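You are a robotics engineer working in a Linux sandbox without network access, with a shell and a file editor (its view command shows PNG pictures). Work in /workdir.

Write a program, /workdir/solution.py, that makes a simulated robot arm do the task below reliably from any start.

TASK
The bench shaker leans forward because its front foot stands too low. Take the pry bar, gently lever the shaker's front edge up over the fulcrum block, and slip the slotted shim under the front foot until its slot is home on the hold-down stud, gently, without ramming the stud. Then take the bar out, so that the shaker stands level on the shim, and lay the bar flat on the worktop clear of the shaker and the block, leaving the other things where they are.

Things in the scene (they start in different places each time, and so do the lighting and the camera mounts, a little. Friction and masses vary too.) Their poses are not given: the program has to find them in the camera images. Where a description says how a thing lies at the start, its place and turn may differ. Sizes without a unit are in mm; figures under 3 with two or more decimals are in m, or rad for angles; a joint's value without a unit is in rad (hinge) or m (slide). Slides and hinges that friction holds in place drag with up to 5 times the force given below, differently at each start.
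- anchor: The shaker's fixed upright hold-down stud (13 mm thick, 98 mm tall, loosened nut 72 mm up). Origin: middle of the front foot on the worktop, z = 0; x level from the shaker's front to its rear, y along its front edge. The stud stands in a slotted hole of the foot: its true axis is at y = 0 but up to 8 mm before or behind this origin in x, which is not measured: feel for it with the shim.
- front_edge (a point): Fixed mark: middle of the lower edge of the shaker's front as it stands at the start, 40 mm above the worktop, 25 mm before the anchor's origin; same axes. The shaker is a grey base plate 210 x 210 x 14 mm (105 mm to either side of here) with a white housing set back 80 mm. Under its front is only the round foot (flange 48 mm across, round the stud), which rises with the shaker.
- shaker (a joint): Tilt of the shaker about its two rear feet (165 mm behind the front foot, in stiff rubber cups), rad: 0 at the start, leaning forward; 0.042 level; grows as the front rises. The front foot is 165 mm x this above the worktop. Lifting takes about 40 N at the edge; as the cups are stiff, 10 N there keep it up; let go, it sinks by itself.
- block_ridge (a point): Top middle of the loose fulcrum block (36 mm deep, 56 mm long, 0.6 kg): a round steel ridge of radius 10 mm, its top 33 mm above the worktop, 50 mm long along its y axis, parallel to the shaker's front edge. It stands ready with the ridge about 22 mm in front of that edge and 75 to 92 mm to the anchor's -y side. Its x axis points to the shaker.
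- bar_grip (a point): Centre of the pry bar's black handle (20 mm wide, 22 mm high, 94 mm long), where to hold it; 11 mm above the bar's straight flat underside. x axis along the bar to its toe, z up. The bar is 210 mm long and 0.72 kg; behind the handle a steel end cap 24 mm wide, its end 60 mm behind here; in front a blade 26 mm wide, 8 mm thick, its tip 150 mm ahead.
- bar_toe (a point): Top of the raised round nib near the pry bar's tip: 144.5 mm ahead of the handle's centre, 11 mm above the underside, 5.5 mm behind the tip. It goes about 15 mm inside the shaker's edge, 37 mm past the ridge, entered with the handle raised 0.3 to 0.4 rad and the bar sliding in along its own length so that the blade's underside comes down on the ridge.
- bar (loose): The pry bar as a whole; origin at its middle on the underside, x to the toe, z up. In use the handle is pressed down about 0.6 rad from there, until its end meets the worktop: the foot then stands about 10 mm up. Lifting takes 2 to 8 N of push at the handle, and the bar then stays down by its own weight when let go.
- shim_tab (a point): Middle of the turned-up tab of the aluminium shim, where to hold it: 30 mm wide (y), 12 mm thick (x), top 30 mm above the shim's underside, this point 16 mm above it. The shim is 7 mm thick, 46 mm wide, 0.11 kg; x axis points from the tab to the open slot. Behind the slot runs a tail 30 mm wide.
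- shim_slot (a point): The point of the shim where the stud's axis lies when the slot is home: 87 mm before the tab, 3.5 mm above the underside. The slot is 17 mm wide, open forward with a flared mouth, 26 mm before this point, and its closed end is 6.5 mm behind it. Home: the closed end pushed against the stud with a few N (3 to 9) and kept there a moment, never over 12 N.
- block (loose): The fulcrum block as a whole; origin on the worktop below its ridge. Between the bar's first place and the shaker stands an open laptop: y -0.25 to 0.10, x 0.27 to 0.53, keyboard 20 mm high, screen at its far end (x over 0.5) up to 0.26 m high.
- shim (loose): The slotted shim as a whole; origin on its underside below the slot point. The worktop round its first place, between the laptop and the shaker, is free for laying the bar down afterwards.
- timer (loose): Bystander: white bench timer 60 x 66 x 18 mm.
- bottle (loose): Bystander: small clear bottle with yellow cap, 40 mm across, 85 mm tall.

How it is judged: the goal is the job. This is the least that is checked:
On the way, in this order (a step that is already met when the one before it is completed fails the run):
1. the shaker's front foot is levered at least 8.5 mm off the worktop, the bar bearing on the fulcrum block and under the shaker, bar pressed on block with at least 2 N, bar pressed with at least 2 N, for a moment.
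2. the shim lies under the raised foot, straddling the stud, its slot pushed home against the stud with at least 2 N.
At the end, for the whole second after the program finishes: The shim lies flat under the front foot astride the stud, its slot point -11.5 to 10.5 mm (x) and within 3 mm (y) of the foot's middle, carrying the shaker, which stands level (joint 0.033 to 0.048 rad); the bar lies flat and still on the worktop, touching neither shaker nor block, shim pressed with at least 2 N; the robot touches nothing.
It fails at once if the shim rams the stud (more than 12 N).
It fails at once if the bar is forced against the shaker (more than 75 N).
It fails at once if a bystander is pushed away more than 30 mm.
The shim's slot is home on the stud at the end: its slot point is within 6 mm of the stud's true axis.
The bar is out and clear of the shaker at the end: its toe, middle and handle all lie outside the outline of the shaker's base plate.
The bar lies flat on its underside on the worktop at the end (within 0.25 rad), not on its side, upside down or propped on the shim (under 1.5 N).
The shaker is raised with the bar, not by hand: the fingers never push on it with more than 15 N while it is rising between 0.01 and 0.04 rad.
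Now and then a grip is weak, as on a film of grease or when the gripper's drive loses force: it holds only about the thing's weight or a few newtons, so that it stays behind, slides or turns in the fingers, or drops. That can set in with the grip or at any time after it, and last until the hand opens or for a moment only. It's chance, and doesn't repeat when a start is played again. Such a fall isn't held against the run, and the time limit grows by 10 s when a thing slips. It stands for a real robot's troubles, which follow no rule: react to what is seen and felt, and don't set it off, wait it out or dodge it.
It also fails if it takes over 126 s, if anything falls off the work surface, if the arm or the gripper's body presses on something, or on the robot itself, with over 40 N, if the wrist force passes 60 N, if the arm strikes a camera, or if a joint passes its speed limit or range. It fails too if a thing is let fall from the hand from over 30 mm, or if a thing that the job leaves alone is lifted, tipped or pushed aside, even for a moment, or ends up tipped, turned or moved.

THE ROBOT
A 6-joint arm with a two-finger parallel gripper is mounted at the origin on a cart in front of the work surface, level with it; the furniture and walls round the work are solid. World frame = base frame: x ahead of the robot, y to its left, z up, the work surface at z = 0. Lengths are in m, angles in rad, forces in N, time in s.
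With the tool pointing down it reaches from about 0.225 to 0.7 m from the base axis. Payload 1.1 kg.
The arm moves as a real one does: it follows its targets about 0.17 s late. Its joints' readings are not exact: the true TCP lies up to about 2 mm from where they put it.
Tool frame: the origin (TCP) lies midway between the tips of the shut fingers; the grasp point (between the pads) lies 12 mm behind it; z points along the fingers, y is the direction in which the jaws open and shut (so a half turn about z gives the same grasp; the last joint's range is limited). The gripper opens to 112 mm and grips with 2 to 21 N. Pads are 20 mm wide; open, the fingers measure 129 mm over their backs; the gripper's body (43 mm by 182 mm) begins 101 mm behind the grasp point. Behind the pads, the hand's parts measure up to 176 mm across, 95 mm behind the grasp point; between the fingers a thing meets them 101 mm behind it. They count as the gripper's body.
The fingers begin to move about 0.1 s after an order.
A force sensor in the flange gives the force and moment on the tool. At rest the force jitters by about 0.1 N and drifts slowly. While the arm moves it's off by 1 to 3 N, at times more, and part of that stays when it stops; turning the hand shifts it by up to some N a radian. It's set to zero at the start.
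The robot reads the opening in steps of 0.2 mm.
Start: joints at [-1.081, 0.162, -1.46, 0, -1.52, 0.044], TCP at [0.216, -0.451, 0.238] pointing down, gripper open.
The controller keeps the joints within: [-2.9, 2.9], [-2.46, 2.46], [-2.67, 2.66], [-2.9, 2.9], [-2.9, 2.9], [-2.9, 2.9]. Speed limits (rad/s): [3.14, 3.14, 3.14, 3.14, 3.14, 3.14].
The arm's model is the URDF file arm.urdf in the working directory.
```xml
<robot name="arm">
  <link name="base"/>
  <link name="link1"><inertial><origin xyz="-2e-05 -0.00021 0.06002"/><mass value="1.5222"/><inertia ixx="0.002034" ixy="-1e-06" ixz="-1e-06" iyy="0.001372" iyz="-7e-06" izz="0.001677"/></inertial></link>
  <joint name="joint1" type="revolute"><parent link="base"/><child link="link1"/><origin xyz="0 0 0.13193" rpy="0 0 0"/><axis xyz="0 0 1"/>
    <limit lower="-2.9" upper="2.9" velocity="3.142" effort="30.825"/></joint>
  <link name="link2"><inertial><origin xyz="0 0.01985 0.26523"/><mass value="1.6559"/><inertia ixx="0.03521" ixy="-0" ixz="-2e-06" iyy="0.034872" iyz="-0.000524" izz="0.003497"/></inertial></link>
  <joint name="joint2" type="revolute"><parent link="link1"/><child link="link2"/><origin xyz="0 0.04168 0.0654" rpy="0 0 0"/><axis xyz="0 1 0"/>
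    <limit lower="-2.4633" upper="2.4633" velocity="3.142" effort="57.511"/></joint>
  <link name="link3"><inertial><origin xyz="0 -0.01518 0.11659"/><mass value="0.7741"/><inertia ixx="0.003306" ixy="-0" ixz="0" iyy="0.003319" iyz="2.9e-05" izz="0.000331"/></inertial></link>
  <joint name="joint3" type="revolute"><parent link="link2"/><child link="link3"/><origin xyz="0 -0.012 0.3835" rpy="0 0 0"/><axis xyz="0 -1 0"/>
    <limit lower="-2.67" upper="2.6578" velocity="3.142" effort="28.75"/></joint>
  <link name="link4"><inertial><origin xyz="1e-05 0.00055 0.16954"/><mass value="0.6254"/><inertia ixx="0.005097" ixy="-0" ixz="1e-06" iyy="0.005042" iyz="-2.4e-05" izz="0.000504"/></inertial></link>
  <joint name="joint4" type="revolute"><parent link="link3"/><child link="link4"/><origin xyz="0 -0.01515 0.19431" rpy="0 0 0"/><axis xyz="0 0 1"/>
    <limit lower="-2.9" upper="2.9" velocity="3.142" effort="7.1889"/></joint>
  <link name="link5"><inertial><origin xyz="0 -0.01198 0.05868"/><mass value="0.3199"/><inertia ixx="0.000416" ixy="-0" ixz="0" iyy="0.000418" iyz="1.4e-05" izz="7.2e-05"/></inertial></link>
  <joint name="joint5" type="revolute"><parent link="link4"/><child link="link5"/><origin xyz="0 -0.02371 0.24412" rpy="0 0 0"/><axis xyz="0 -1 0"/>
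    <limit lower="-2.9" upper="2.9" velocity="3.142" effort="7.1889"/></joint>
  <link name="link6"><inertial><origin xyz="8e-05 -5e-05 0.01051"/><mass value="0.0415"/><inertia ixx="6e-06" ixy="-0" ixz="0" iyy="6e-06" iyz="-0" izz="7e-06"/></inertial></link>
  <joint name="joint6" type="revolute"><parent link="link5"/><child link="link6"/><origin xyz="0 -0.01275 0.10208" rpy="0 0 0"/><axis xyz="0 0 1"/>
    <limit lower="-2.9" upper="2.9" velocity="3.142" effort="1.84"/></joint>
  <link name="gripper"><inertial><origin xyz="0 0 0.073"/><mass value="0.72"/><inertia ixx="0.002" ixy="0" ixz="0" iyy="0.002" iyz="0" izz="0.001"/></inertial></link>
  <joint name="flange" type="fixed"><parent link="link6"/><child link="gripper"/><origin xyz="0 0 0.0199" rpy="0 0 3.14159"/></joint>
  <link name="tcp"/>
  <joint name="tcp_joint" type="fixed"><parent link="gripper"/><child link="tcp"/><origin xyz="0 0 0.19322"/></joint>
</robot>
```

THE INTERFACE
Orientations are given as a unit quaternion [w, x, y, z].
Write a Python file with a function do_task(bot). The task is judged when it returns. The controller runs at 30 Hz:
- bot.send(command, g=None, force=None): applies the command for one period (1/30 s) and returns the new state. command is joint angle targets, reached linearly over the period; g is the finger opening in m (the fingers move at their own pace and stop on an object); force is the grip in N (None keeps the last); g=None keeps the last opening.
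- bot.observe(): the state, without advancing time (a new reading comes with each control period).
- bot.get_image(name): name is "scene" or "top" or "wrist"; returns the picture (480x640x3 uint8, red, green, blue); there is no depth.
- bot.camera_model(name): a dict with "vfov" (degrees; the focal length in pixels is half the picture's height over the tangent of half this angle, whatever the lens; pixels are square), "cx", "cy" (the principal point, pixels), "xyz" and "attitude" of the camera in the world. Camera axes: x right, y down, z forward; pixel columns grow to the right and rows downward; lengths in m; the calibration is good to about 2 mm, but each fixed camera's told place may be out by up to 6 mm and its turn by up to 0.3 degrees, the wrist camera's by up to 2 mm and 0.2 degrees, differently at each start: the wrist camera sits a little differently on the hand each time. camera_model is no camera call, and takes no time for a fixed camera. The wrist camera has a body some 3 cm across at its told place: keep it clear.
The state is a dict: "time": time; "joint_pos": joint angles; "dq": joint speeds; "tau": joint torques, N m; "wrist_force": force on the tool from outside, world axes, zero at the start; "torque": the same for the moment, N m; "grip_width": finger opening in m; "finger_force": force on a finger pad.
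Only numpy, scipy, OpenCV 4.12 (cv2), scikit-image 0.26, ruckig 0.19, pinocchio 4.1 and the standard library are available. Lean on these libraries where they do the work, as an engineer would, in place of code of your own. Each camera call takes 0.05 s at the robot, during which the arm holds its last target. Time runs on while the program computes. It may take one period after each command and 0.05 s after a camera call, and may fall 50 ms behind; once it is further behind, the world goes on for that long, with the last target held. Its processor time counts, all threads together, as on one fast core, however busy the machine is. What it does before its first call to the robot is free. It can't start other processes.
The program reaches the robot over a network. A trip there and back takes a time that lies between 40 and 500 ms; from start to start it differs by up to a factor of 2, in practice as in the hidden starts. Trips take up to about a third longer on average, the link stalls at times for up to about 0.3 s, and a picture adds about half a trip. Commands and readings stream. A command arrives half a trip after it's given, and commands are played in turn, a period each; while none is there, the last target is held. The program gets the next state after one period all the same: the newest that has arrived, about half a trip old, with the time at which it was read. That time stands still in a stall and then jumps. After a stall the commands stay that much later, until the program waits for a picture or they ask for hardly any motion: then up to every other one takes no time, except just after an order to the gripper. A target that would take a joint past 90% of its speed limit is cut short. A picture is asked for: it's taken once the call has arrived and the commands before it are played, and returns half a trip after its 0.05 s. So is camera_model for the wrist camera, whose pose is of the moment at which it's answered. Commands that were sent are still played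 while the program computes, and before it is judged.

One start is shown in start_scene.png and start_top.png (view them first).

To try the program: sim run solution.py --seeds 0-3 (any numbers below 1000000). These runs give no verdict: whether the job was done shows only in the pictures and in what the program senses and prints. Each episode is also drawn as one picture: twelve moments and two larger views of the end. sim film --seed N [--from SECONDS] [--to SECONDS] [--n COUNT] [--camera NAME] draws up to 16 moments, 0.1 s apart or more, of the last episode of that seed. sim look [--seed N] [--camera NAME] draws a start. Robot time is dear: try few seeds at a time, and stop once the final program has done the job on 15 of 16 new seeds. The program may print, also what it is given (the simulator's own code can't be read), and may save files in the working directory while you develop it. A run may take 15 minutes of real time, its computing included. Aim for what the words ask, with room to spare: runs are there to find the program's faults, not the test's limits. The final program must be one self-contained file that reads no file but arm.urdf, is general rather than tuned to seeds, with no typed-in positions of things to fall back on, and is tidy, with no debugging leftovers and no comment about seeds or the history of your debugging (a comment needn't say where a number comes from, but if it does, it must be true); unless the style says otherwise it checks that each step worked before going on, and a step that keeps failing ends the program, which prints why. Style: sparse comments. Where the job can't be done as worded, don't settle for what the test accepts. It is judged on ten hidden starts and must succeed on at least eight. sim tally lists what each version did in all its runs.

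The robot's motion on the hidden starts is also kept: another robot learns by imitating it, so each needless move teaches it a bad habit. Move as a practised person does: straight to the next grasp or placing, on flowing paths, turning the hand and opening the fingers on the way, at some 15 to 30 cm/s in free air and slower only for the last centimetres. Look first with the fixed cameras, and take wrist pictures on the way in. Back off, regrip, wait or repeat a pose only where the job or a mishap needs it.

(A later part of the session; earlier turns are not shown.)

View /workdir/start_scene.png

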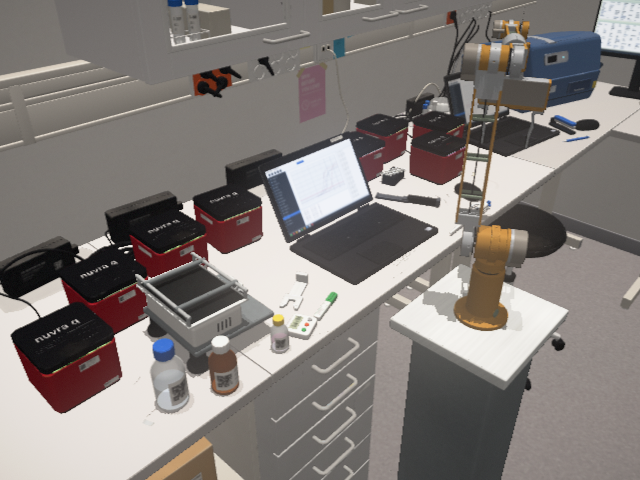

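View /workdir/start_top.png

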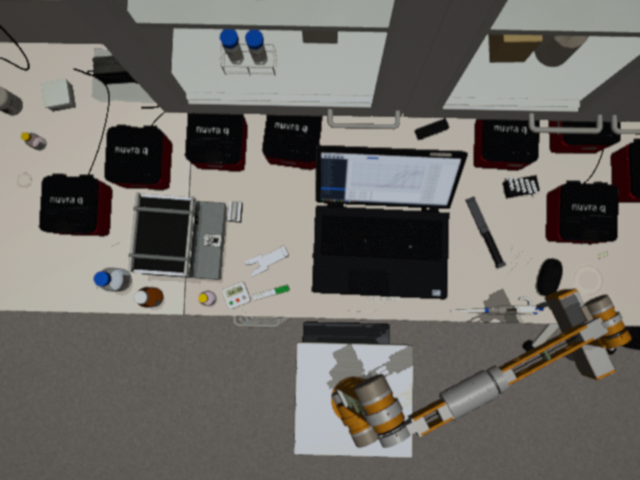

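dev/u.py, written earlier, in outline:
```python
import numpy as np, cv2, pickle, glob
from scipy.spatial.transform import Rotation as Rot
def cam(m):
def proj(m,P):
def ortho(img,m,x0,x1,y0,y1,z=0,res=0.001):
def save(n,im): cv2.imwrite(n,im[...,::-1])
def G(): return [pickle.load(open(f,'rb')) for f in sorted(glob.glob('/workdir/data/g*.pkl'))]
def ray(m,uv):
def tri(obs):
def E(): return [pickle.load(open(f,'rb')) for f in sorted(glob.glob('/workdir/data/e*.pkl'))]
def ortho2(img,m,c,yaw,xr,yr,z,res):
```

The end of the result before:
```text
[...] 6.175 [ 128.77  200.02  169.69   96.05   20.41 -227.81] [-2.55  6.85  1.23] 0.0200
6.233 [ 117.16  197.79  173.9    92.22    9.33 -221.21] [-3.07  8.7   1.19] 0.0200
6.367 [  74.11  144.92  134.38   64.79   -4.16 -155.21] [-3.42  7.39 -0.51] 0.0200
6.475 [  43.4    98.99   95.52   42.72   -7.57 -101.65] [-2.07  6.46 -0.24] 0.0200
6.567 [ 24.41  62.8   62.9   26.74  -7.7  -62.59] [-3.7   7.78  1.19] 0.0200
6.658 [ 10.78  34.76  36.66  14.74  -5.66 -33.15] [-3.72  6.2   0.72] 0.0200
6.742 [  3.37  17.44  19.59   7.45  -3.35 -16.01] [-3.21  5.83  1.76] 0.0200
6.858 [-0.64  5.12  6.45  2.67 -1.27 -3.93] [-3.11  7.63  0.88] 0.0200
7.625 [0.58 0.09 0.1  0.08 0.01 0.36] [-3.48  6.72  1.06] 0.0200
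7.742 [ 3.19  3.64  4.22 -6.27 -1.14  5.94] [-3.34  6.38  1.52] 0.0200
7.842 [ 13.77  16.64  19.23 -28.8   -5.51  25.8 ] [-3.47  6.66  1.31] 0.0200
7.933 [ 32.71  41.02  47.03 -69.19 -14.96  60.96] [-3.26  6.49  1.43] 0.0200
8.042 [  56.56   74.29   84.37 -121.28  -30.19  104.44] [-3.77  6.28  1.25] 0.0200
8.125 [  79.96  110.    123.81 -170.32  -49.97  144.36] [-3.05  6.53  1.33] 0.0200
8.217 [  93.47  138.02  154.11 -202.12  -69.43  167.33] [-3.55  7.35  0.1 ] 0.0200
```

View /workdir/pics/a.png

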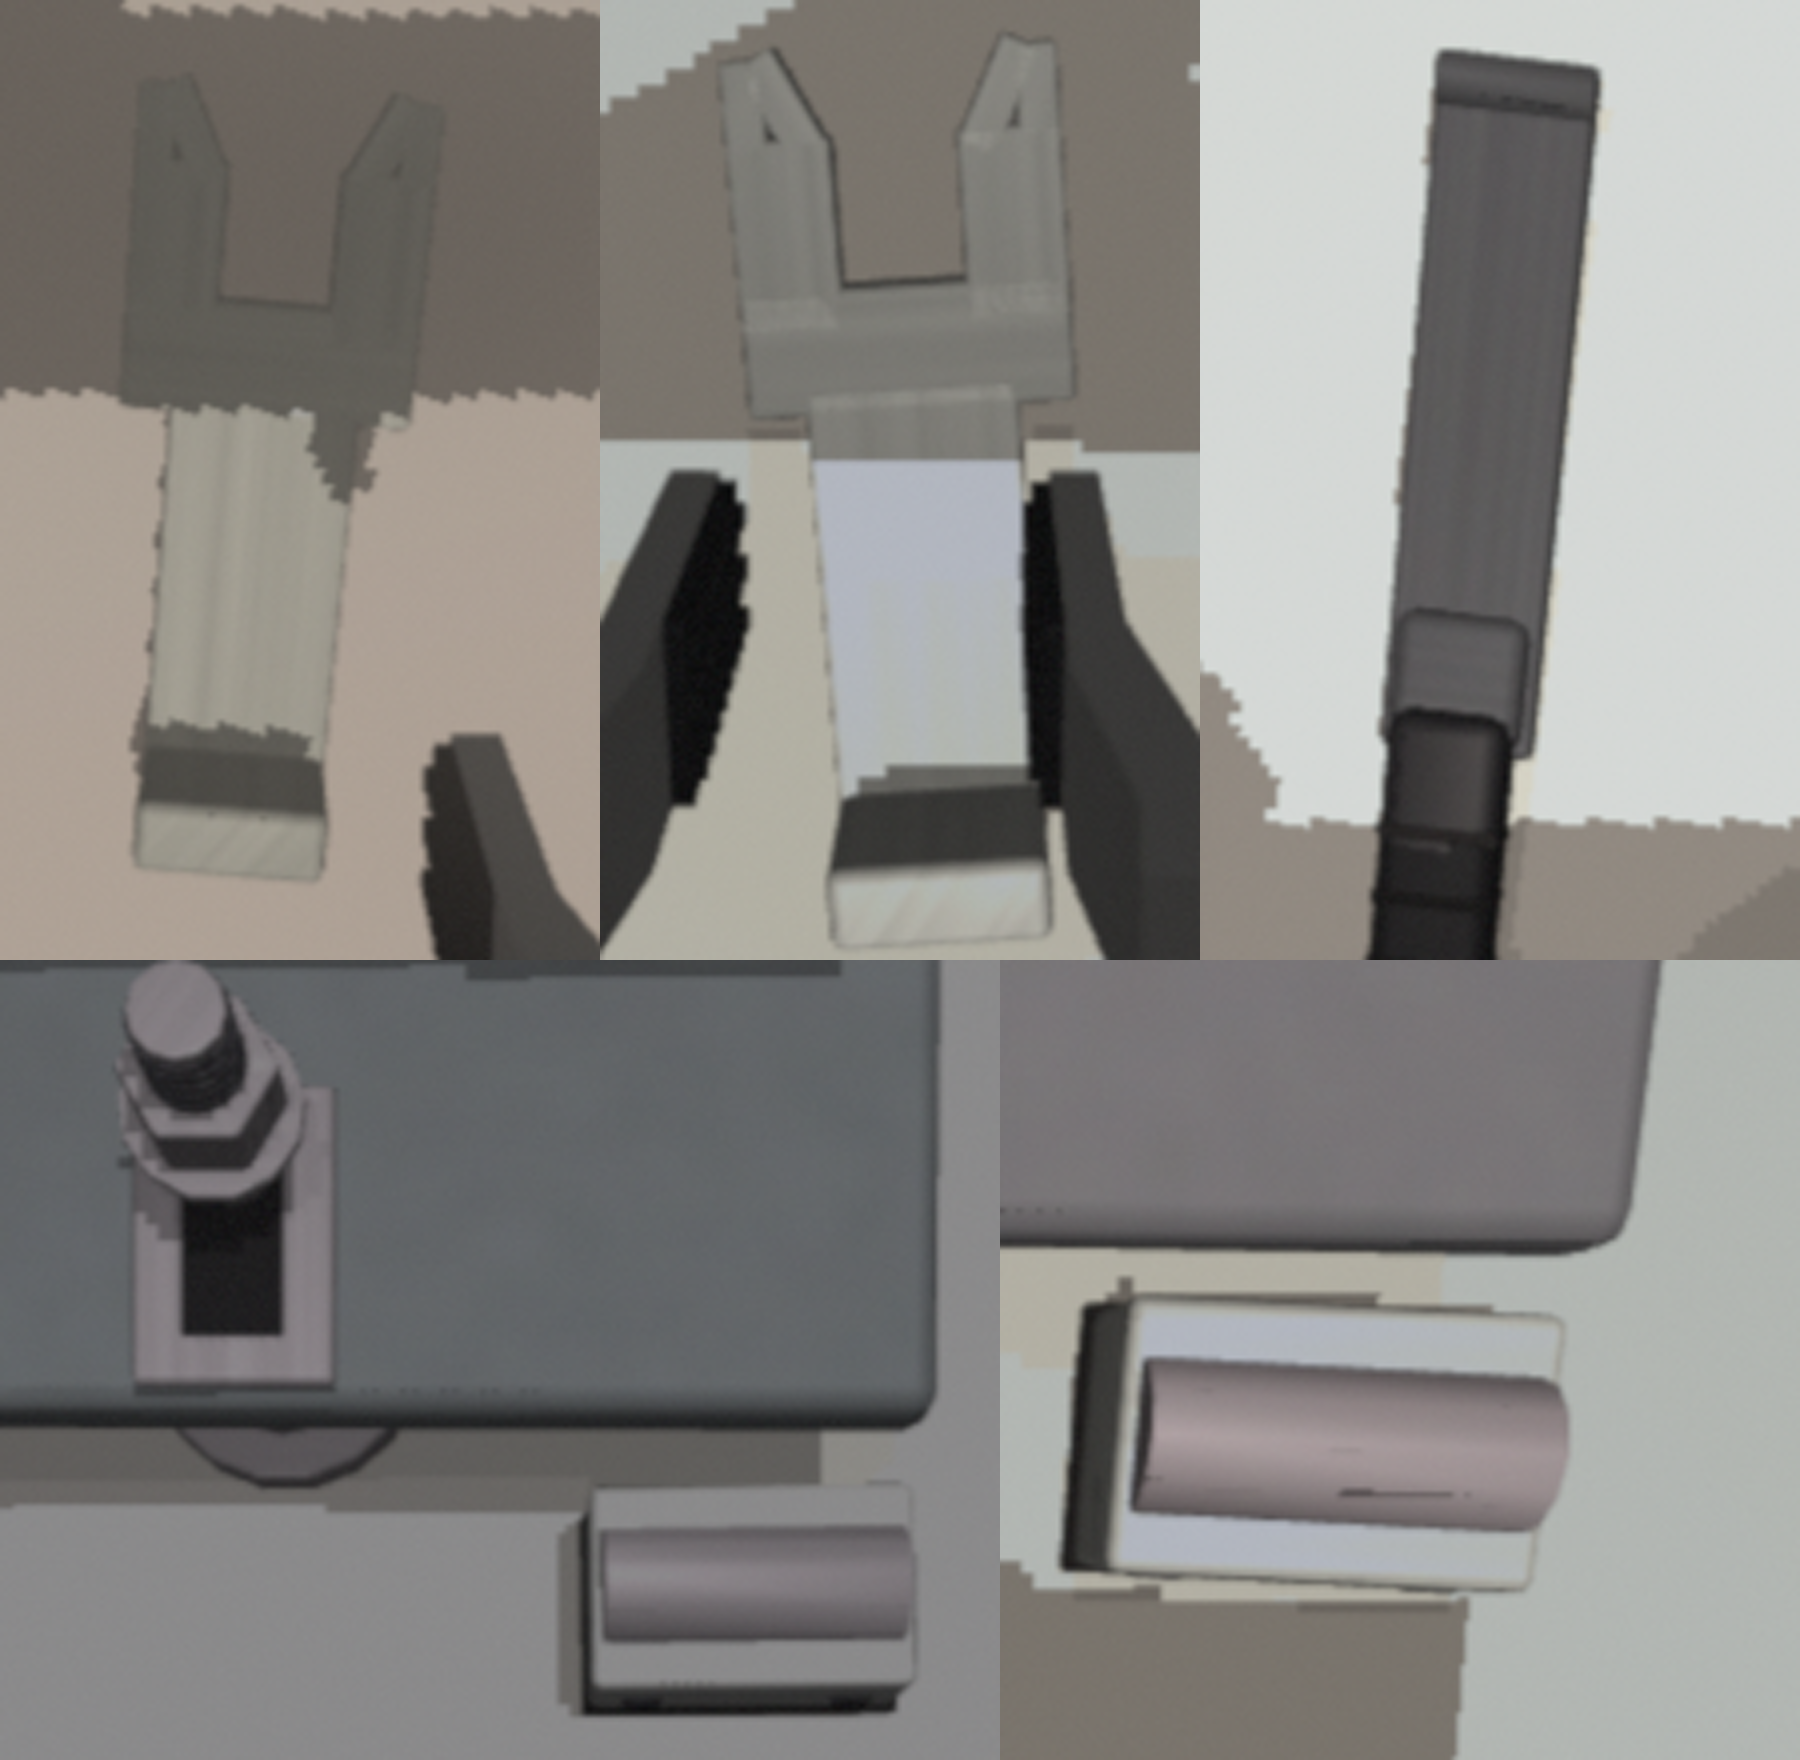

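```bash
cd /workdir/dev; cat > v3.py <<'E'
from u import *
np.set_printoptions(precision=1,suppress=True,linewidth=200)
e=E()
def P(k,i,x0,y0,ox,oy,pts,z):
    m=e[k]['w'][i][1]
    return np.array([onz(m,(x0+(u-ox+.5)/4-.5,y0+(v-oy+.5)/4-.5),z)[:2] for u,v in pts])*1e3
def loc(p,o,ex):
    ex=ex/np.linalg.norm(ex); return (p-o)@np.array([ex,[-ex[1],ex[0]]]).T
s=P(1,4,230,170,600,0,[(843,289),(968,280),(831,142),(961,130),(773,48),(1003,33),(720,66),(1055,43),(751,418),(1074,396),(810,416),(1019,400),(843,797),(1031,784)],.007)
o=(s[0]+s[1])/2; ex=(s[2]+s[3])/2-(s[12]+s[13])/2
print('shim',loc(s,o,ex)-[6.5,0])
print('tab',loc(P(1,4,230,170,600,0,[(829,872),(1047,860),(834,949),(1051,936)],.030),o,ex)-[6.5,0])
b=P(1,0,210,0,1200,0,[(1437,50),(1601,68),(1383,740),(1533,757)],.006); o=(b[0]+b[1])/2; ex=o-(b[2]+b[3])/2
print('bar',loc(b,o,ex)+[150,0]); 
for z in (.016,.022): print(loc(P(1,0,210,0,1200,0,[(1400,607),(1530,622),(1394,708),(1510,716)],z),o,ex)+[150,0])
s=P(2,1,190,0,0,960,[(135,1383),(334,1383),(334,1088),(183,1335),(283,1335)],.056); o=(s[0]+s[1])/2; ex=s[2]-s[1]
print('washer',loc(s,o,ex)); print('plate',loc(P(2,1,190,0,0,960,[(100,1426),(880,1430),(937,1370),(940,1000)],.045),o,ex))
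print('flange',loc(P(2,1,190,0,0,960,[(290,1487)],.00),o,ex),'stud',loc(P(2,1,190,0,0,960,[(175,1010),(125,1010),(225,1010)],.098),o,ex))
for z in (.018,.020,.023):
  s=P(1,4,400,40,1000,960,[(1133,1299),(1565,1318),(1108,1570),(1531,1591)],z); o=s.mean(0); ex=s[0]+s[1]-s[2]-s[3]
  print('block',z,loc(s,o,ex),loc(P(1,4,400,40,1000,960,[(1083,1305),(1061,1568)],.0),o,ex),loc(P(1,4,400,40,1000,960,[(1147,1359),(1132,1510),(1540,1378),(1525,1531)],.023),o,ex))
z=lambda im,x,y,w,h,k:cv2.resize(im[y:y+h,x:x+w],None,fx=k,fy=k,interpolation=cv2.INTER_CUBIC)
save('../pics/a.png',np.vstack([z(e[k]['w'][2][0],220,280,150,60,8) for k in range(3)]))
E
python3 v3.py
```

View /workdir/pics/a.png

```text
shim [[ -6.7   8.6]
 [ -6.3  -8.6]
 [ 13.6   8.9]
 [ 14.3  -8.8]
 [ 26.7  15.8]
 [ 27.  -15.2]
 [ 24.7  23.1]
 [ 25.3 -22.1]
 [-24.2  22.7]
 [-23.5 -22.5]
 [-24.3  14.5]
 [-23.7 -14.8]
 [-81.4  13.7]
 [-80.8 -13.7]]
tab [[-80.7  13.8]
 [-80.6 -15.1]
 [-91.8  13.9]
 [-91.5 -15.1]]
bar [[149.9  13.2]
 [150.1 -13.2]
 [ 39.6  12.8]
 [ 39.4 -12.8]]
[[ 61.5  10.3]
 [ 61.4 -11. ]
 [ 45.3   9.9]
 [ 46.   -9.1]]
[[ 61.3   9.4]
 [ 61.2 -11.4]
 [ 45.3   9. ]
 [ 46.1  -9.6]]
washer [[  0.   14.8]
 [ -0.  -14.8]
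 [ 44.4 -14.8]
 [  7.2   7.7]
 [  7.2  -7.2]]
plate [[  -2.8   22.8]
 [  -3.7  -98. ]
 [   5.6 -107. ]
 [  63.8 -108. ]]
flange [[ 0.8 -0.2]] stud [[32.1  0.1]
 [32.1  6.3]
 [32.  -6.1]]
block 0.018 [[ 16.9  27.2]
 [ 17.1 -27.2]
 [-16.9  27.4]
 [-17.1 -27.4]] [[ 17.8  29.6]
 [-17.7  29.6]] [[  9.3  26. ]
 [ -9.1  26.2]
 [  9.3 -22.7]
 [ -9.4 -23.2]]
block 0.02 [[ 16.7  27. ]
 [ 17.  -27. ]
 [-16.8  27.1]
 [-16.9 -27.1]] [[ 17.9  28.9]
 [-17.6  28.9]] [[  9.3  25.3]
 [ -9.1  25.5]
 [  9.3 -23.4]
 [ -9.4 -24. ]]
block 0.023 [[ 16.5  26.6]
 [ 16.7 -26.6]
 [-16.5  26.8]
 [-16.7 -26.8]] [[ 18.   27.8]
 [-17.5  27.8]] [[  9.5  24.2]
 [ -9.   24.4]
 [  9.4 -24.5]
 [ -9.3 -25. ]]
```

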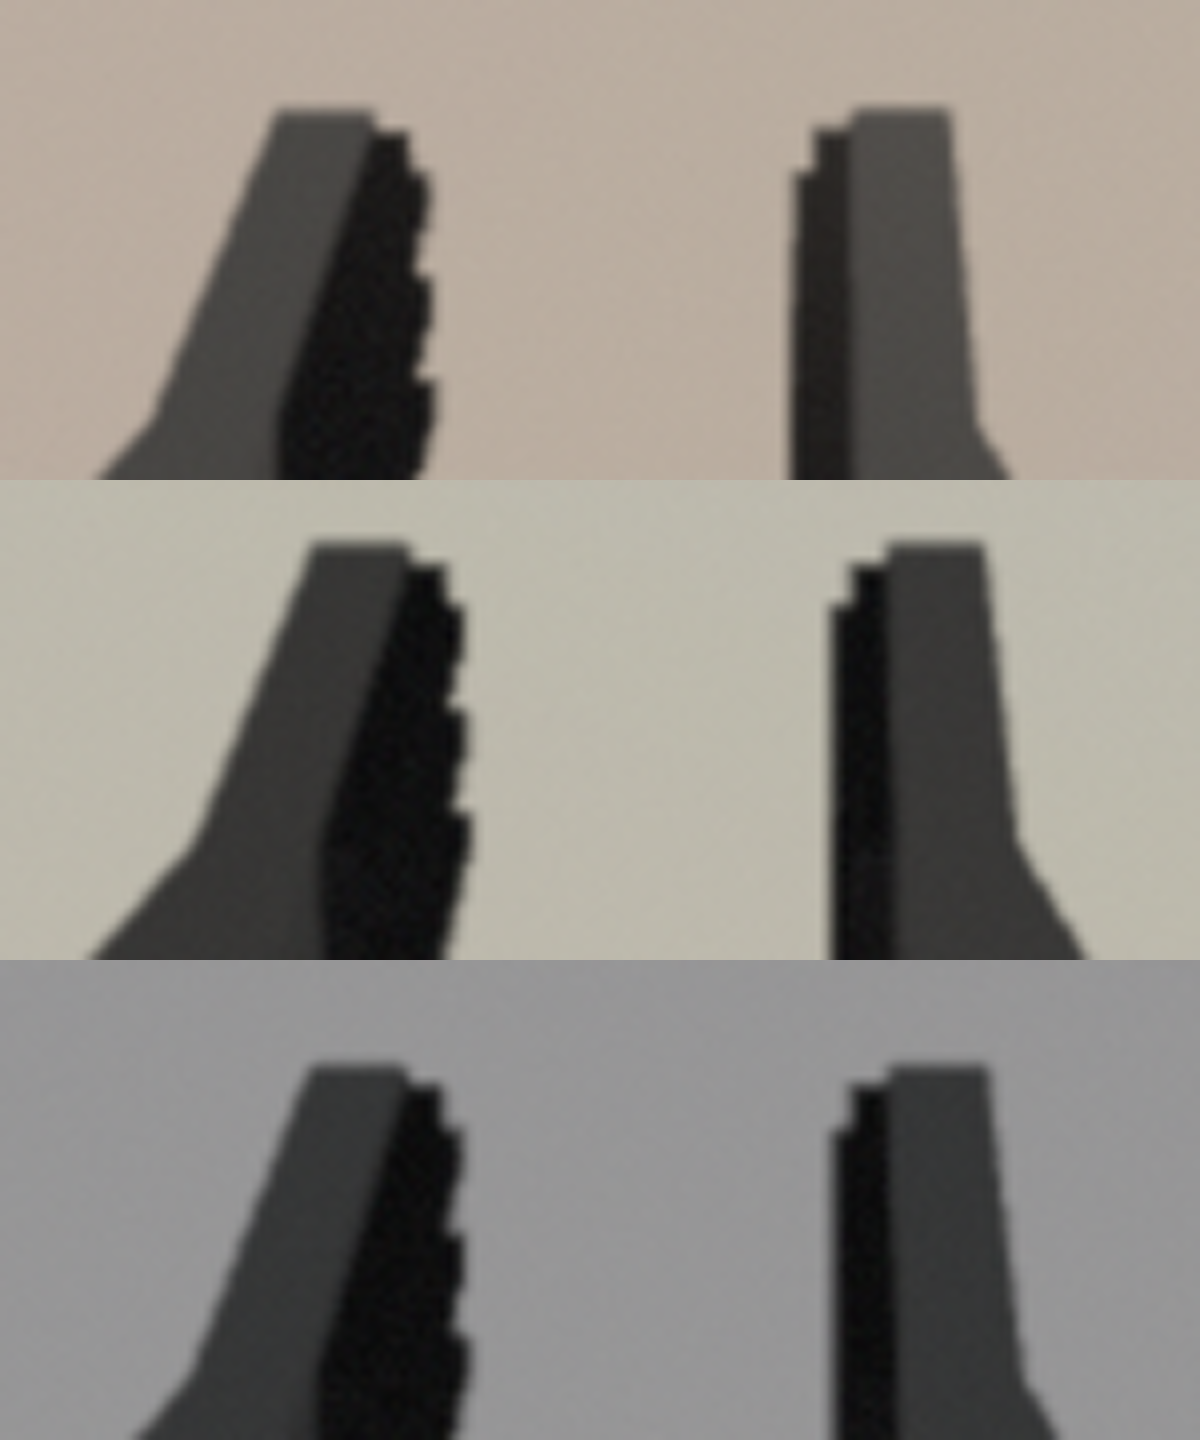

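```bash
cd /workdir/dev; cat > p1.py <<'E'
"""Lever the shaker up with the pry bar, slide the shim under its front foot, lay the bar down."""
import cv2
import numpy as np
import pinocchio as pin
from scipy import ndimage
from scipy.spatial.transform import Rotation

cv2.setNumThreads(1)
MM = 1e-3
DT = 1 / 30


class Failure(Exception):
    pass


class Mishap(Exception):
    pass


# Poses are (x, y, z, yaw, pitch); positive pitch dips the x axis.

def frame(p):
    cy, sy, cp, sp = np.cos(p[3]), np.sin(p[3]), np.cos(p[4]), np.sin(p[4])
    return np.array([[cy * cp, -sy, cy * sp, p[0]], [sy * cp, cy, sy * sp, p[1]], [-sp, 0, cp, p[2]], [0, 0, 0, 1]])


def pose_of(T):
    return np.array([*T[:3, 3], np.arctan2(-T[0, 1], T[1, 1]), np.arctan2(-T[2, 0], T[2, 2])])


def apply(T, points):
    return np.asarray(points) @ T[:3, :3].T + T[:3, 3]


def shifted(p, x=0.0, y=0.0, z=0.0, yaw=0.0, pitch=0.0):
    return pose_of(frame(p) @ frame([x, y, z, yaw, pitch]))


def raised(p, dz):
    return p + [0, 0, dz, 0, 0]


def relative(base, p):
    return pose_of(np.linalg.inv(frame(base)) @ frame(p))


def wrap(angle):
    return (angle + np.pi) % (2 * np.pi) - np.pi


# Edge models, given in mm.

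class Shape:
    """Sampled edges. An edge shows if one of its two faces does; `outline` edges also serve the coarse search."""

    def __init__(self):
        self.rows = []

    def edge(self, a, b, face1, face2, radius=0.0, crease=True, outline=False, gap=3.0):
        a, b = np.array(a, float), np.array(b, float)
        length = np.linalg.norm(b - a)
        n = max(1, round(length / gap))
        for u in (np.arange(n) + 0.5) / n:
            self.rows.append([*(a + u * (b - a)) * MM, *(b - a) / length, *face1, *face2, radius * MM, crease, outline])

    def rim(self, corners, z, foot=None, radius=0.0, crease=True, outline=True, gap=3.0):
        """Top edges of a prism, anticlockwise, and its bottom edges at height `foot`."""
        for a, b in zip(corners, corners[1:]):
            out = np.array([b[1] - a[1], a[0] - b[0], 0.0])
            out /= np.linalg.norm(out)
            a, b = np.array([*a, 0]) - radius * out, np.array([*b, 0]) - radius * out
            up = np.array([0, 0, 1.0])
            self.edge(a + up * (z - radius), b + up * (z - radius), up, out, radius, crease, outline, gap)
            if foot is not None:
                self.edge(a + up * (foot + radius), b + up * (foot + radius), -up, out, radius, False, False, gap)

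    def done(self, T=np.eye(4)):
        r = np.array(self.rows)
        self.point = apply(T, r[:, :3])
        self.along, self.face1, self.face2 = (r[:, k:k + 3] @ T[:3, :3].T for k in (3, 6, 9))
        self.radius, self.crease, self.outline = r[:, 12], r[:, 13] > 0, r[:, 14] > 0
        return self

    def seen_from(self, eye):
        ray = eye - self.point
        f1, f2 = (ray * self.face1).sum(1) > 0, (ray * self.face2).sum(1) > 0
        side = np.cross(self.along, ray)
        side *= (np.sign((side * (self.face1 + self.face2)).sum(1)) / np.linalg.norm(side, axis=1))[:, None]
        side[f1 & f2] = 0.707 * (self.face1 + self.face2)[f1 & f2]
        shown = (f1 ^ f2) | (f1 & f2 & self.crease)
        return (self.point + self.radius[:, None] * side)[shown], self.along[shown]


def rectangle(x0, x1, half):
    return [(x0, -half), (x1, -half), (x1, half), (x0, half), (x0, -half)]


def bar_shape(reach=150):
    """Origin on the underside below the handle's centre; the blade is hidden beyond `reach`."""
    s = Shape()
    end = min(reach, 148)
    s.rim([(46, -13), (end, -13)], 8, 0, 1, crease=False)
    s.rim([(end, 13), (46, 13)], 8, 0, 1, crease=False)
    if reach >= 150:
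        s.rim([(150, -11), (150, 11)], 11, 0, 5.4, crease=False, gap=1.5)
    s.rim([(-46, -10), (38, -10)], 22, 0, 3, crease=False)
    s.rim([(38, 10), (-46, 10)], 22, 0, 3, crease=False)
    s.rim([(-49, 12), (-60, 12), (-60, -12), (-49, -12)], 22, 0, 2.5, crease=False, gap=2)
    s.rim([(46.5, -7), (46.5, 7)], 22, None, 3, gap=1.5)
    return s.done()


def shim_shape():
    """Origin on the underside below the slot point."""
    s = Shape()
    half = [(-80, -15), (-24, -15), (-24, -23), (25, -23), (27, -15.5), (14, -8.5), (-6.5, -8.5)]
    s.rim(half + [(x, -y) for x, y in half[::-1]], 7, 0, gap=2.5)
    s.rim(rectangle(-93, -81, 15), 30, None, 1, gap=2)
    s.edge((-81, -14, 7), (-81, 14, 7), (1, 0, 0), (1, 0, 0), gap=2)
    return s.done()


def block_shape():
    s = Shape()
    s.rim(rectangle(-18, 18, 28), 22.5, 0, 1.5)
    for side in (-1, 1):
        s.edge((0, -24, 23), (0, 24, 23), (0, 0, 1), (0.2 * side, 0, -1), 9.7, gap=2)
    return s.done()


def shaker_shape(tilt):
    """Anchor frame. Drawn level, then tipped about the rear feet."""
    s = Shape()
    s.rim([(45, 105), (-20, 105)], 62, 48, 4, crease=False, gap=2.5)
    s.rim([(-23.2, 100), (-23.2, -100)], 62, 48, 4, crease=False, gap=4)
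    s.rim([(-20, -105), (45, -105)], 62, 48, 4, crease=False, gap=2.5)
    s.rim([(5, 15), (-19.8, 15), (-19.8, -15), (5, -15)], 63.5, gap=2)
    return s.done(frame([0.165, 0, 0, 0, tilt - 0.042]) @ frame([-0.165, 0, 0, 0, 0]))


def stud_shape():
    s = Shape()
    turn = np.linspace(0, 2 * np.pi, 21)
    s.rim(list(zip(6.3 * np.cos(turn), 6.3 * np.sin(turn))), 98)
    return s.done()


BAR, BAR_IN_USE, SHIM, BLOCK, STUD = bar_shape(), bar_shape(120), shim_shape(), block_shape(), stud_shape()
SHAKER_DOWN, SHAKER_UP = shaker_shape(0.0), shaker_shape(0.06)


class View:
    """A picture with its camera; finds and fits edge models."""

    def __init__(self, image, model, T=None):
        self.image = np.sqrt(image.astype(np.float32) + 8)
        self.T = camera_frame(model) if T is None else T
        f = 240 / np.tan(np.radians(model["vfov"]) / 2)
        self.K = np.array([[f, 0, model["cx"]], [0, f, model["cy"]], [0, 0, 1]])
        self.P = self.K @ np.linalg.inv(self.T)[:3]
        self.clear = np.zeros(image.shape[:2], np.uint8)
        self.clear[2:-2, 2:-2] = 1

    def project(self, points):
        h = points @ self.P[:, :3].T + self.P[:, 3]
        return h[:, :2] / h[:, 2:]

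    def hide(self, points):
        hull = cv2.convexHull(self.project(points).round().astype(np.int32))
        cv2.fillConvexPoly(self.clear, hull, 0)

    def rectified(self, base, z, x0, y0, size, step):
        """The picture laid on the plane z of frame `base`, with x along the columns."""
        H = self.P @ frame(base) @ np.array([[step, 0, x0], [0, step, y0], [0, 0, z], [0, 0, 1]])
        flags = cv2.INTER_LINEAR | cv2.WARP_INVERSE_MAP
        return (cv2.warpPerspective(self.image, H, size, flags=flags, borderMode=cv2.BORDER_REPLICATE),
                cv2.warpPerspective(self.clear, H, size, flags=cv2.INTER_NEAREST | cv2.WARP_INVERSE_MAP))

    def edge_maps(self, base, z, x0, y0, size, step, faint):
        """Edge evidence, 0 to 1, for each of 12 edge directions."""
        pixel = np.linalg.norm(self.T[:3, 3] - base[:3]) / self.K[0, 0]
        k = 2 if pixel < 0.6 * step else 1
        off = (k - 1) * step / (2 * k)
        image, clear = self.rectified(base, z, x0 - off, y0 - off, (size[0] * k, size[1] * k), step / k)
        gx, gy = (cv2.Sobel(image, cv2.CV_32F, *d, scale=max(1, pixel * k / step) / 8) for d in ((1, 0), (0, 1)))
        xx, xy, yy = (cv2.transform(a * b, np.ones((1, 3))) for a, b in ((gx, gx), (gx, gy), (gy, gy)))
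        weight = clear / (xx + yy + faint ** 2)
        c, s = (cv2.resize(a * weight, size, interpolation=cv2.INTER_AREA) for a in (xx - yy, 2 * xy))
        maps = []
        for a in np.arange(12) * np.pi / 6:
            m = np.maximum(c * np.float32(np.cos(a)) + s * np.float32(np.sin(a)) - 0.3, 0) / 0.7
            maps.append(cv2.GaussianBlur(m, (3, 3), 0.7))
        return maps

    def search(self, shape, base, xs, ys, yaws, step=2 * MM, faint=0.1, count=4, stride=2):
        """Best placements of the shape in the plane of `base`, within the ranges xs and ys."""
        out = shape.face2[shape.outline][::stride]
        points = (shape.point + shape.radius[:, None] * (shape.face2 + 0.5 * shape.face1))[shape.outline][::stride]
        level = np.round(points[:, 2] / 0.012)
        turned = [np.rint(apply(frame([0, 0, 0, yaw, 0]), points)[:, :2] / step).astype(int) for yaw in yaws]
        low, high = np.min(turned, (0, 1)), np.max(turned, (0, 1))
        nx, ny = int((xs[1] - xs[0]) / step) + 1, int((ys[1] - ys[0]) / step) + 1
        size = (int(nx + high[0] - low[0]), int(ny + high[1] - low[1]))
        maps = {v: self.edge_maps(base, points[level == v, 2].mean(), xs[0] + low[0] * step, ys[0] + low[1] * step,
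                                  size, step, faint) for v in set(level)}
        score = np.zeros((len(yaws), ny, nx), np.float32)
        for total, yaw, cells in zip(score, yaws, turned):
            bins = np.rint((np.arctan2(out[:, 1], out[:, 0]) + yaw) * 12 / np.pi).astype(int) % 12
            for v, b, (i, j) in zip(level, bins, cells - low):
                total += maps[v][b][j:j + ny, i:i + nx]
        found = []
        for _ in range(count):
            a, j, i = np.unravel_index(score.argmax(), score.shape)
            found.append((score[a, j, i] / len(points), shifted(base, xs[0] + i * step, ys[0] + j * step, 0, yaws[a])))
            score[max(a - 3, 0):a + 4, max(j - 3, 0):j + 4, max(i - 3, 0):i + 4] = 0
        return found

    def profiles(self, shape, pose, reach):
        """Visible model points, their image normals, and edge strength along those, every half pixel."""
        T = frame(pose)
        points, along = shape.seen_from(apply(np.linalg.inv(T), self.T[:3, 3]))
        uv = self.project(apply(T, points))
        tangent = self.project(apply(T, points + MM * along)) - uv
        tangent /= np.linalg.norm(tangent, axis=1)[:, None]
        cell = np.clip(np.rint(uv), 0, [639, 479]).astype(int)
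        ok = self.clear[cell[:, 1], cell[:, 0]] > 0
        if ok.sum() < 8:
            return None
        points, uv, tangent = points[ok], uv[ok], tangent[ok]
        normal = tangent[:, ::-1] * [1, -1]
        line = uv[:, None] + np.arange(-reach - 0.5, reach + 1, 0.5)[:, None] * normal[:, None]
        a, b, c = (cv2.remap(self.image, (line + t * tangent[:, None]).astype(np.float32), None, cv2.INTER_LINEAR,
                             borderMode=cv2.BORDER_REPLICATE) for t in (-1, 0, 1))
        mean = (a + b + c) / 3
        across = np.linalg.norm(mean[:, 2:] - mean[:, :-2], axis=2)
        lengthwise = np.linalg.norm(c - a, axis=2)[:, 1:-1] / 2
        return points, uv, normal, np.maximum(across - lengthwise, 0)

    def fit(self, shape, pose, spread, reaches=(4, 3, 2, 2), faint=0.12):
        """Refine a pose whose prior standard deviations are `spread`; returns (share of edges matched, pose)."""
        prior, pose, spread = np.array(pose, float), np.array(pose, float), np.array(spread, float)
        for reach in reaches:
            seen = self.profiles(shape, pose, reach)
            if seen is None:
                return 0.0, pose
            points, uv, normal, strength = seen
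            offsets = np.arange(-reach, reach + 0.5, 0.5)
            left, mid, right = strength[:, :-2], strength[:, 1:-1], strength[:, 2:]
            peak = np.where((mid >= left) & (mid >= right), mid / (mid + 2 * faint), 0)
            peak *= np.exp(-0.5 * (offsets[1:-1] / reach) ** 2)
            best = np.arange(len(uv)), peak.argmax(1)
            bend = np.maximum(2 * mid[best] - left[best] - right[best], 1e-6)
            miss = offsets[1:-1][best[1]] + 0.25 * np.clip((right[best] - left[best]) / bend, -1, 1)
            trust = np.where(peak[best] > 0, mid[best] ** 2 / (mid[best] ** 2 + faint ** 2), 0)
            J = np.stack([((self.project(apply(frame(pose + 1e-5 * e), points)) - uv) * normal).sum(1) / 1e-5
                          for e in np.eye(5)], 1) * spread
            move = np.zeros(5)
            for _ in range(5):
                w = 0.5 * trust / (1 + ((miss - J @ move) / (0.3 * reach)) ** 2)
                move = np.linalg.solve(J.T * w @ J + np.eye(5), J.T @ (w * miss) - (pose - prior) / spread)
            pose += move * spread
        return float(np.mean(trust * np.exp(-0.5 * (miss - J @ move) ** 2))), pose

    def locate(self, shape, base, xs, ys, yaws, spread, **options):
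        fits = [self.fit(shape, p, spread) for _, p in self.search(shape, base, xs, ys, yaws, **options)]
        return max(fits, key=lambda f: f[0])


def camera_frame(model):
    T = np.eye(4)
    T[:3, :3] = Rotation.from_quat(np.roll(model["attitude"], -1)).as_matrix()
    T[:3, 3] = model["xyz"]
    return T


def span(half, step):
    return np.arange(-half, half + step / 2, step)
E
cat >> u.py <<'E'
def draw(img,view,items,k=2):
    import p1
    im=cv2.resize(img,None,fx=k,fy=k,interpolation=cv2.INTER_CUBIC)
    im[cv2.resize(view.clear,None,fx=k,fy=k,interpolation=0)==0]//=np.array([1,1,2],np.uint8)
    for shape,p in items:
        T=p1.frame(p); pts,_=shape.seen_from(p1.apply(np.linalg.inv(T),view.T[:3,3]))
        for u,v in (view.project(p1.apply(T,pts))+.5)*k-.5:
            cv2.circle(im,(int(u*16),int(v*16)),14,(255,0,0),-1,cv2.LINE_AA,4)
    return im
E
cat > t1.py <<'E'
from u import *
from p1 import *
import time
np.set_printoptions(precision=4,suppress=True,linewidth=200)
O=np.zeros(5); FL=[.01,.01,1e-5,.1,1e-5]
ims=[]
for d in G():
    v=View(d['top'],d['top_m']); t=time.time()
    c=v.search(BAR,O,(.22,.62),(-.6,.6),span(np.pi,.07),step=.004,faint=.4,count=3,stride=3); print('bar',time.time()-t,[(round(s,2),round(v.fit(BAR,p,FL,faint=.5)[0],2),p[[0,1,3]]) for s,p in c]); b=max([v.fit(BAR,p,FL,faint=.5) for s,p in c],key=lambda f:f[0])[1]; t=time.time()
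    c=v.search(SHAKER_DOWN,O,(.25,.62),(.15,.6),np.pi/2+span(.6,.04),step=.003,faint=.3,count=3); print('shk',time.time()-t,[(round(s,2),round(v.fit(SHAKER_DOWN,p,FL,faint=.3)[0],2),p[[0,1,3]]) for s,p in c]); a=max([v.fit(SHAKER_DOWN,p,FL,faint=.3) for s,p in c],key=lambda f:f[0])[1]; t=time.time()
    s,k=v.locate(BLOCK,a,(-.054,-.04),(-.098,-.07),span(.1,.05),FL); print('blk',s,relative(a,k))
    c=v.search(SHIM,a,(-.2,-.03),(-.08,.16),span(1.2,.06),step=.002,faint=.08,count=3); print('shim',time.time()-t,[(round(s,2),round(v.fit(SHIM,p,FL)[0],2),relative(a,p)[[0,1,3]]) for s,p in c]); h=v.fit(SHIM,c[0][1],FL)[1]
    ims.append(draw(d['top'],v,[(BAR,b),(SHAKER_DOWN,a),(BLOCK,k),(SHIM,h)],2)[340:660,240:1100])
save('../pics/a.png',np.vstack([np.hstack(ims[i:i+2]) for i in range(0,8,2)]))
E
python3 t1.py | sed 's/np.float32//g;s/array//g'
```

View /workdir/pics/a.png

```text
bar 0.07537221908569336 [((0.82), 0.86, ([ 0.372 , -0.348 ,  0.2884])), ((0.78), 0.74, ([ 0.456 , -0.32  , -2.7916])), ((0.74), 0.51, ([ 0.524 , -0.104 ,  1.4784]))]
shk 0.021129846572875977 [((0.7), 0.6, ([0.442 , 0.504 , 1.6108])), ((0.7), 0.78, ([0.442 , 0.408 , 1.6108])), ((0.63), 0.61, ([0.454 , 0.507 , 1.6108]))]
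blk 0.8477517283349696 [-0.0447 -0.0768  0.      0.0087  0.    ]
shim 0.03471183776855469 [((0.41), 0.65, ([-0.13,  0.08,  0.18])), ((0.4), 0.6, ([-0.128,  0.072,  0.18 ])), ((0.38), 0.65, ([-0.122,  0.08 ,  0.18 ]))]
bar 0.07173275947570801 [((0.81), 0.88, ([ 0.428 , -0.364 ,  0.2884])), ((0.77), 0.75, ([ 0.512 , -0.336 , -2.7916])), ((0.76), 0.54, ([ 0.54  , -0.032 , -1.6016]))]
shk 0.02128148078918457 [((0.71), 0.67, ([0.439 , 0.486 , 1.5308])), ((0.68), 0.78, ([0.43  , 0.405 , 1.5308])), ((0.67), 0.65, ([0.4   , 0.486 , 1.5308]))]
blk 0.6743328937697377 [-0.0501 -0.0867  0.      0.1088  0.    ]
shim 0.03729557991027832 [((0.44), 0.41, ([-0.048, -0.03 ,  1.2  ])), ((0.44), 0.47, ([-0.03 ,  0.152,  0.24 ])), ((0.43), 0.45, ([-0.032, -0.08 , -1.2  ]))]
bar 0.07039999961853027 [((0.86), 0.8, ([ 0.444 , -0.4   ,  0.2884])), ((0.79), 0.74, ([ 0.528 , -0.372 , -2.7916])), ((0.74), 0.49, ([ 0.536 , -0.032 , -1.6016]))]
shk 0.019428730010986328 [((0.71), 0.8, ([0.418 , 0.348 , 1.5308])), ((0.68), 0.7, ([0.427 , 0.438 , 1.5308])), ((0.67), 0.68, ([0.421 , 0.393 , 1.5308]))]
blk 0.7523920619004445 [-0.0473 -0.0819  0.     -0.0741  0.    ]
shim 0.034631967544555664 [((0.68), 0.85, ([-0.09,  0.05,  0.54])), ((0.57), 0.81, ([-0.098,  0.046,  0.54 ])), ((0.43), 0.85, ([-0.082,  0.052,  0.48 ]))]
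bar 0.060240983963012695 [((0.81), 0.84, ([ 0.368 , -0.416 ,  0.2884])), ((0.76), 0.74, ([ 0.476 ,  0.432 , -3.1416])), ((0.75), 0.72, ([0.388 , 0.436 , 0.0084]))]
shk 0.017640352249145508 [((0.74), 0.74, ([0.427 , 0.366 , 1.6108])), ((0.74), 0.85, ([0.427 , 0.378 , 1.6108])), ((0.73), 0.74, ([0.427 , 0.468 , 1.5708]))]
blk 0.8766760857571579 [-0.0483 -0.0833 -0.      0.0088  0.    ]
shim 0.0348353385925293 [((0.55), 0.79, ([-0.076,  0.048,  0.36 ])), ((0.49), 0.77, ([-0.084,  0.044,  0.36 ])), ((0.39), 0.79, ([-0.084,  0.052,  0.36 ]))]
bar 0.05992388725280762 [((0.81), 0.86, ([ 0.404 , -0.312 ,  0.0084])), ((0.75), 0.55, ([ 0.532 , -0.032 , -1.6016])), ((0.75), 0.69, ([ 0.496 , -0.308 , -3.0716]))]
shk 0.018552541732788086 [((0.77), 0.91, ([0.433 , 0.378 , 1.5308])), ((0.69), 0.54, ([0.442 , 0.474 , 1.5308])), ((0.6), 0.72, ([0.436 , 0.456 , 1.6108]))]
blk 0.8321430401932789 [-0.0439 -0.0862  0.     -0.0273  0.    ]
shim 0.03392148017883301 [((0.47), 0.65, ([-0.08 ,  0.006,  0.06 ])), ((0.45), 0.67, ([-0.088,  0.008,  0.12 ])), ((0.41), 0.68, ([-0.08 , -0.002,  0.06 ]))]
bar 0.06409621238708496 [((0.8), 0.83, ([ 0.38  , -0.352 , -0.0616])), ((0.76), 0.71, ([ 0.468 , -0.352 , -3.1416])), ((0.76), 0.71, ([ 0.468 , -0.352 , -3.1248]))]
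shk 0.01745319366455078 [((0.71), 0.67, ([0.427 , 0.474 , 1.5308])), ((0.69), 0.74, ([0.421 , 0.381 , 1.5308])), ((0.67), 0.73, ([0.427 , 0.462 , 1.5308]))]
blk 0.8959338272308276 [-0.0488 -0.0761  0.      0.0395  0.    ]
shim 0.030997276306152344 [((0.44), 0.67, ([-0.04 ,  0.108,  0.66 ])), ((0.41), 0.65, ([-0.032,  0.108,  0.72 ])), ((0.41), 0.63, ([-0.036,  0.1  ,  0.66 ]))]
bar 0.05838608741760254 [((0.79), 0.9, ([ 0.376 , -0.424 ,  0.0784])), ((0.73), 0.77, ([ 0.464 , -0.416 , -3.0016])), ((0.71), 0.52, ([ 0.536 , -0.04  , -1.6016]))]
shk 0.017368316650390625 [((0.7), 0.61, ([0.439 , 0.48  , 1.5308])), ((0.67), 0.68, ([0.439 , 0.468 , 1.5708])), ((0.65), 0.64, ([0.412 , 0.48  , 1.5308]))]
blk 0.29245595279250075 [-0.0467 -0.0793  0.      0.0179  0.    ]
shim 0.03124260902404785 [((0.52), 0.68, ([-0.118,  0.118,  0.48 ])), ((0.45), 0.61, ([-0.116,  0.11 ,  0.48 ])), ((0.44), 0.68, ([-0.11 ,  0.122,  0.48 ]))]
bar 0.0592951774597168 [((0.8), 0.88, ([ 0.396 , -0.372 , -0.0616])), ((0.76), 0.73, ([ 0.488 , -0.372 , -3.1248])), ((0.76), 0.73, ([ 0.488 , -0.376 , -3.1416]))]
shk 0.01765131950378418 [((0.73), 0.85, ([0.427 , 0.363 , 1.5708])), ((0.67), 0.56, ([0.433 , 0.459 , 1.5308])), ((0.65), 0.72, ([0.43  , 0.435 , 1.5708]))]
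blk 0.7453703145992484 [-0.0454 -0.092  -0.     -0.0038 -0.    ]
shim 0.03223371505737305 [((0.51), 0.73, ([-0.084,  0.048,  0.42 ])), ((0.49), 0.72, ([-0.076,  0.044,  0.42 ])), ((0.49), 0.69, ([-0.084,  0.04 ,  0.42 ]))]
```

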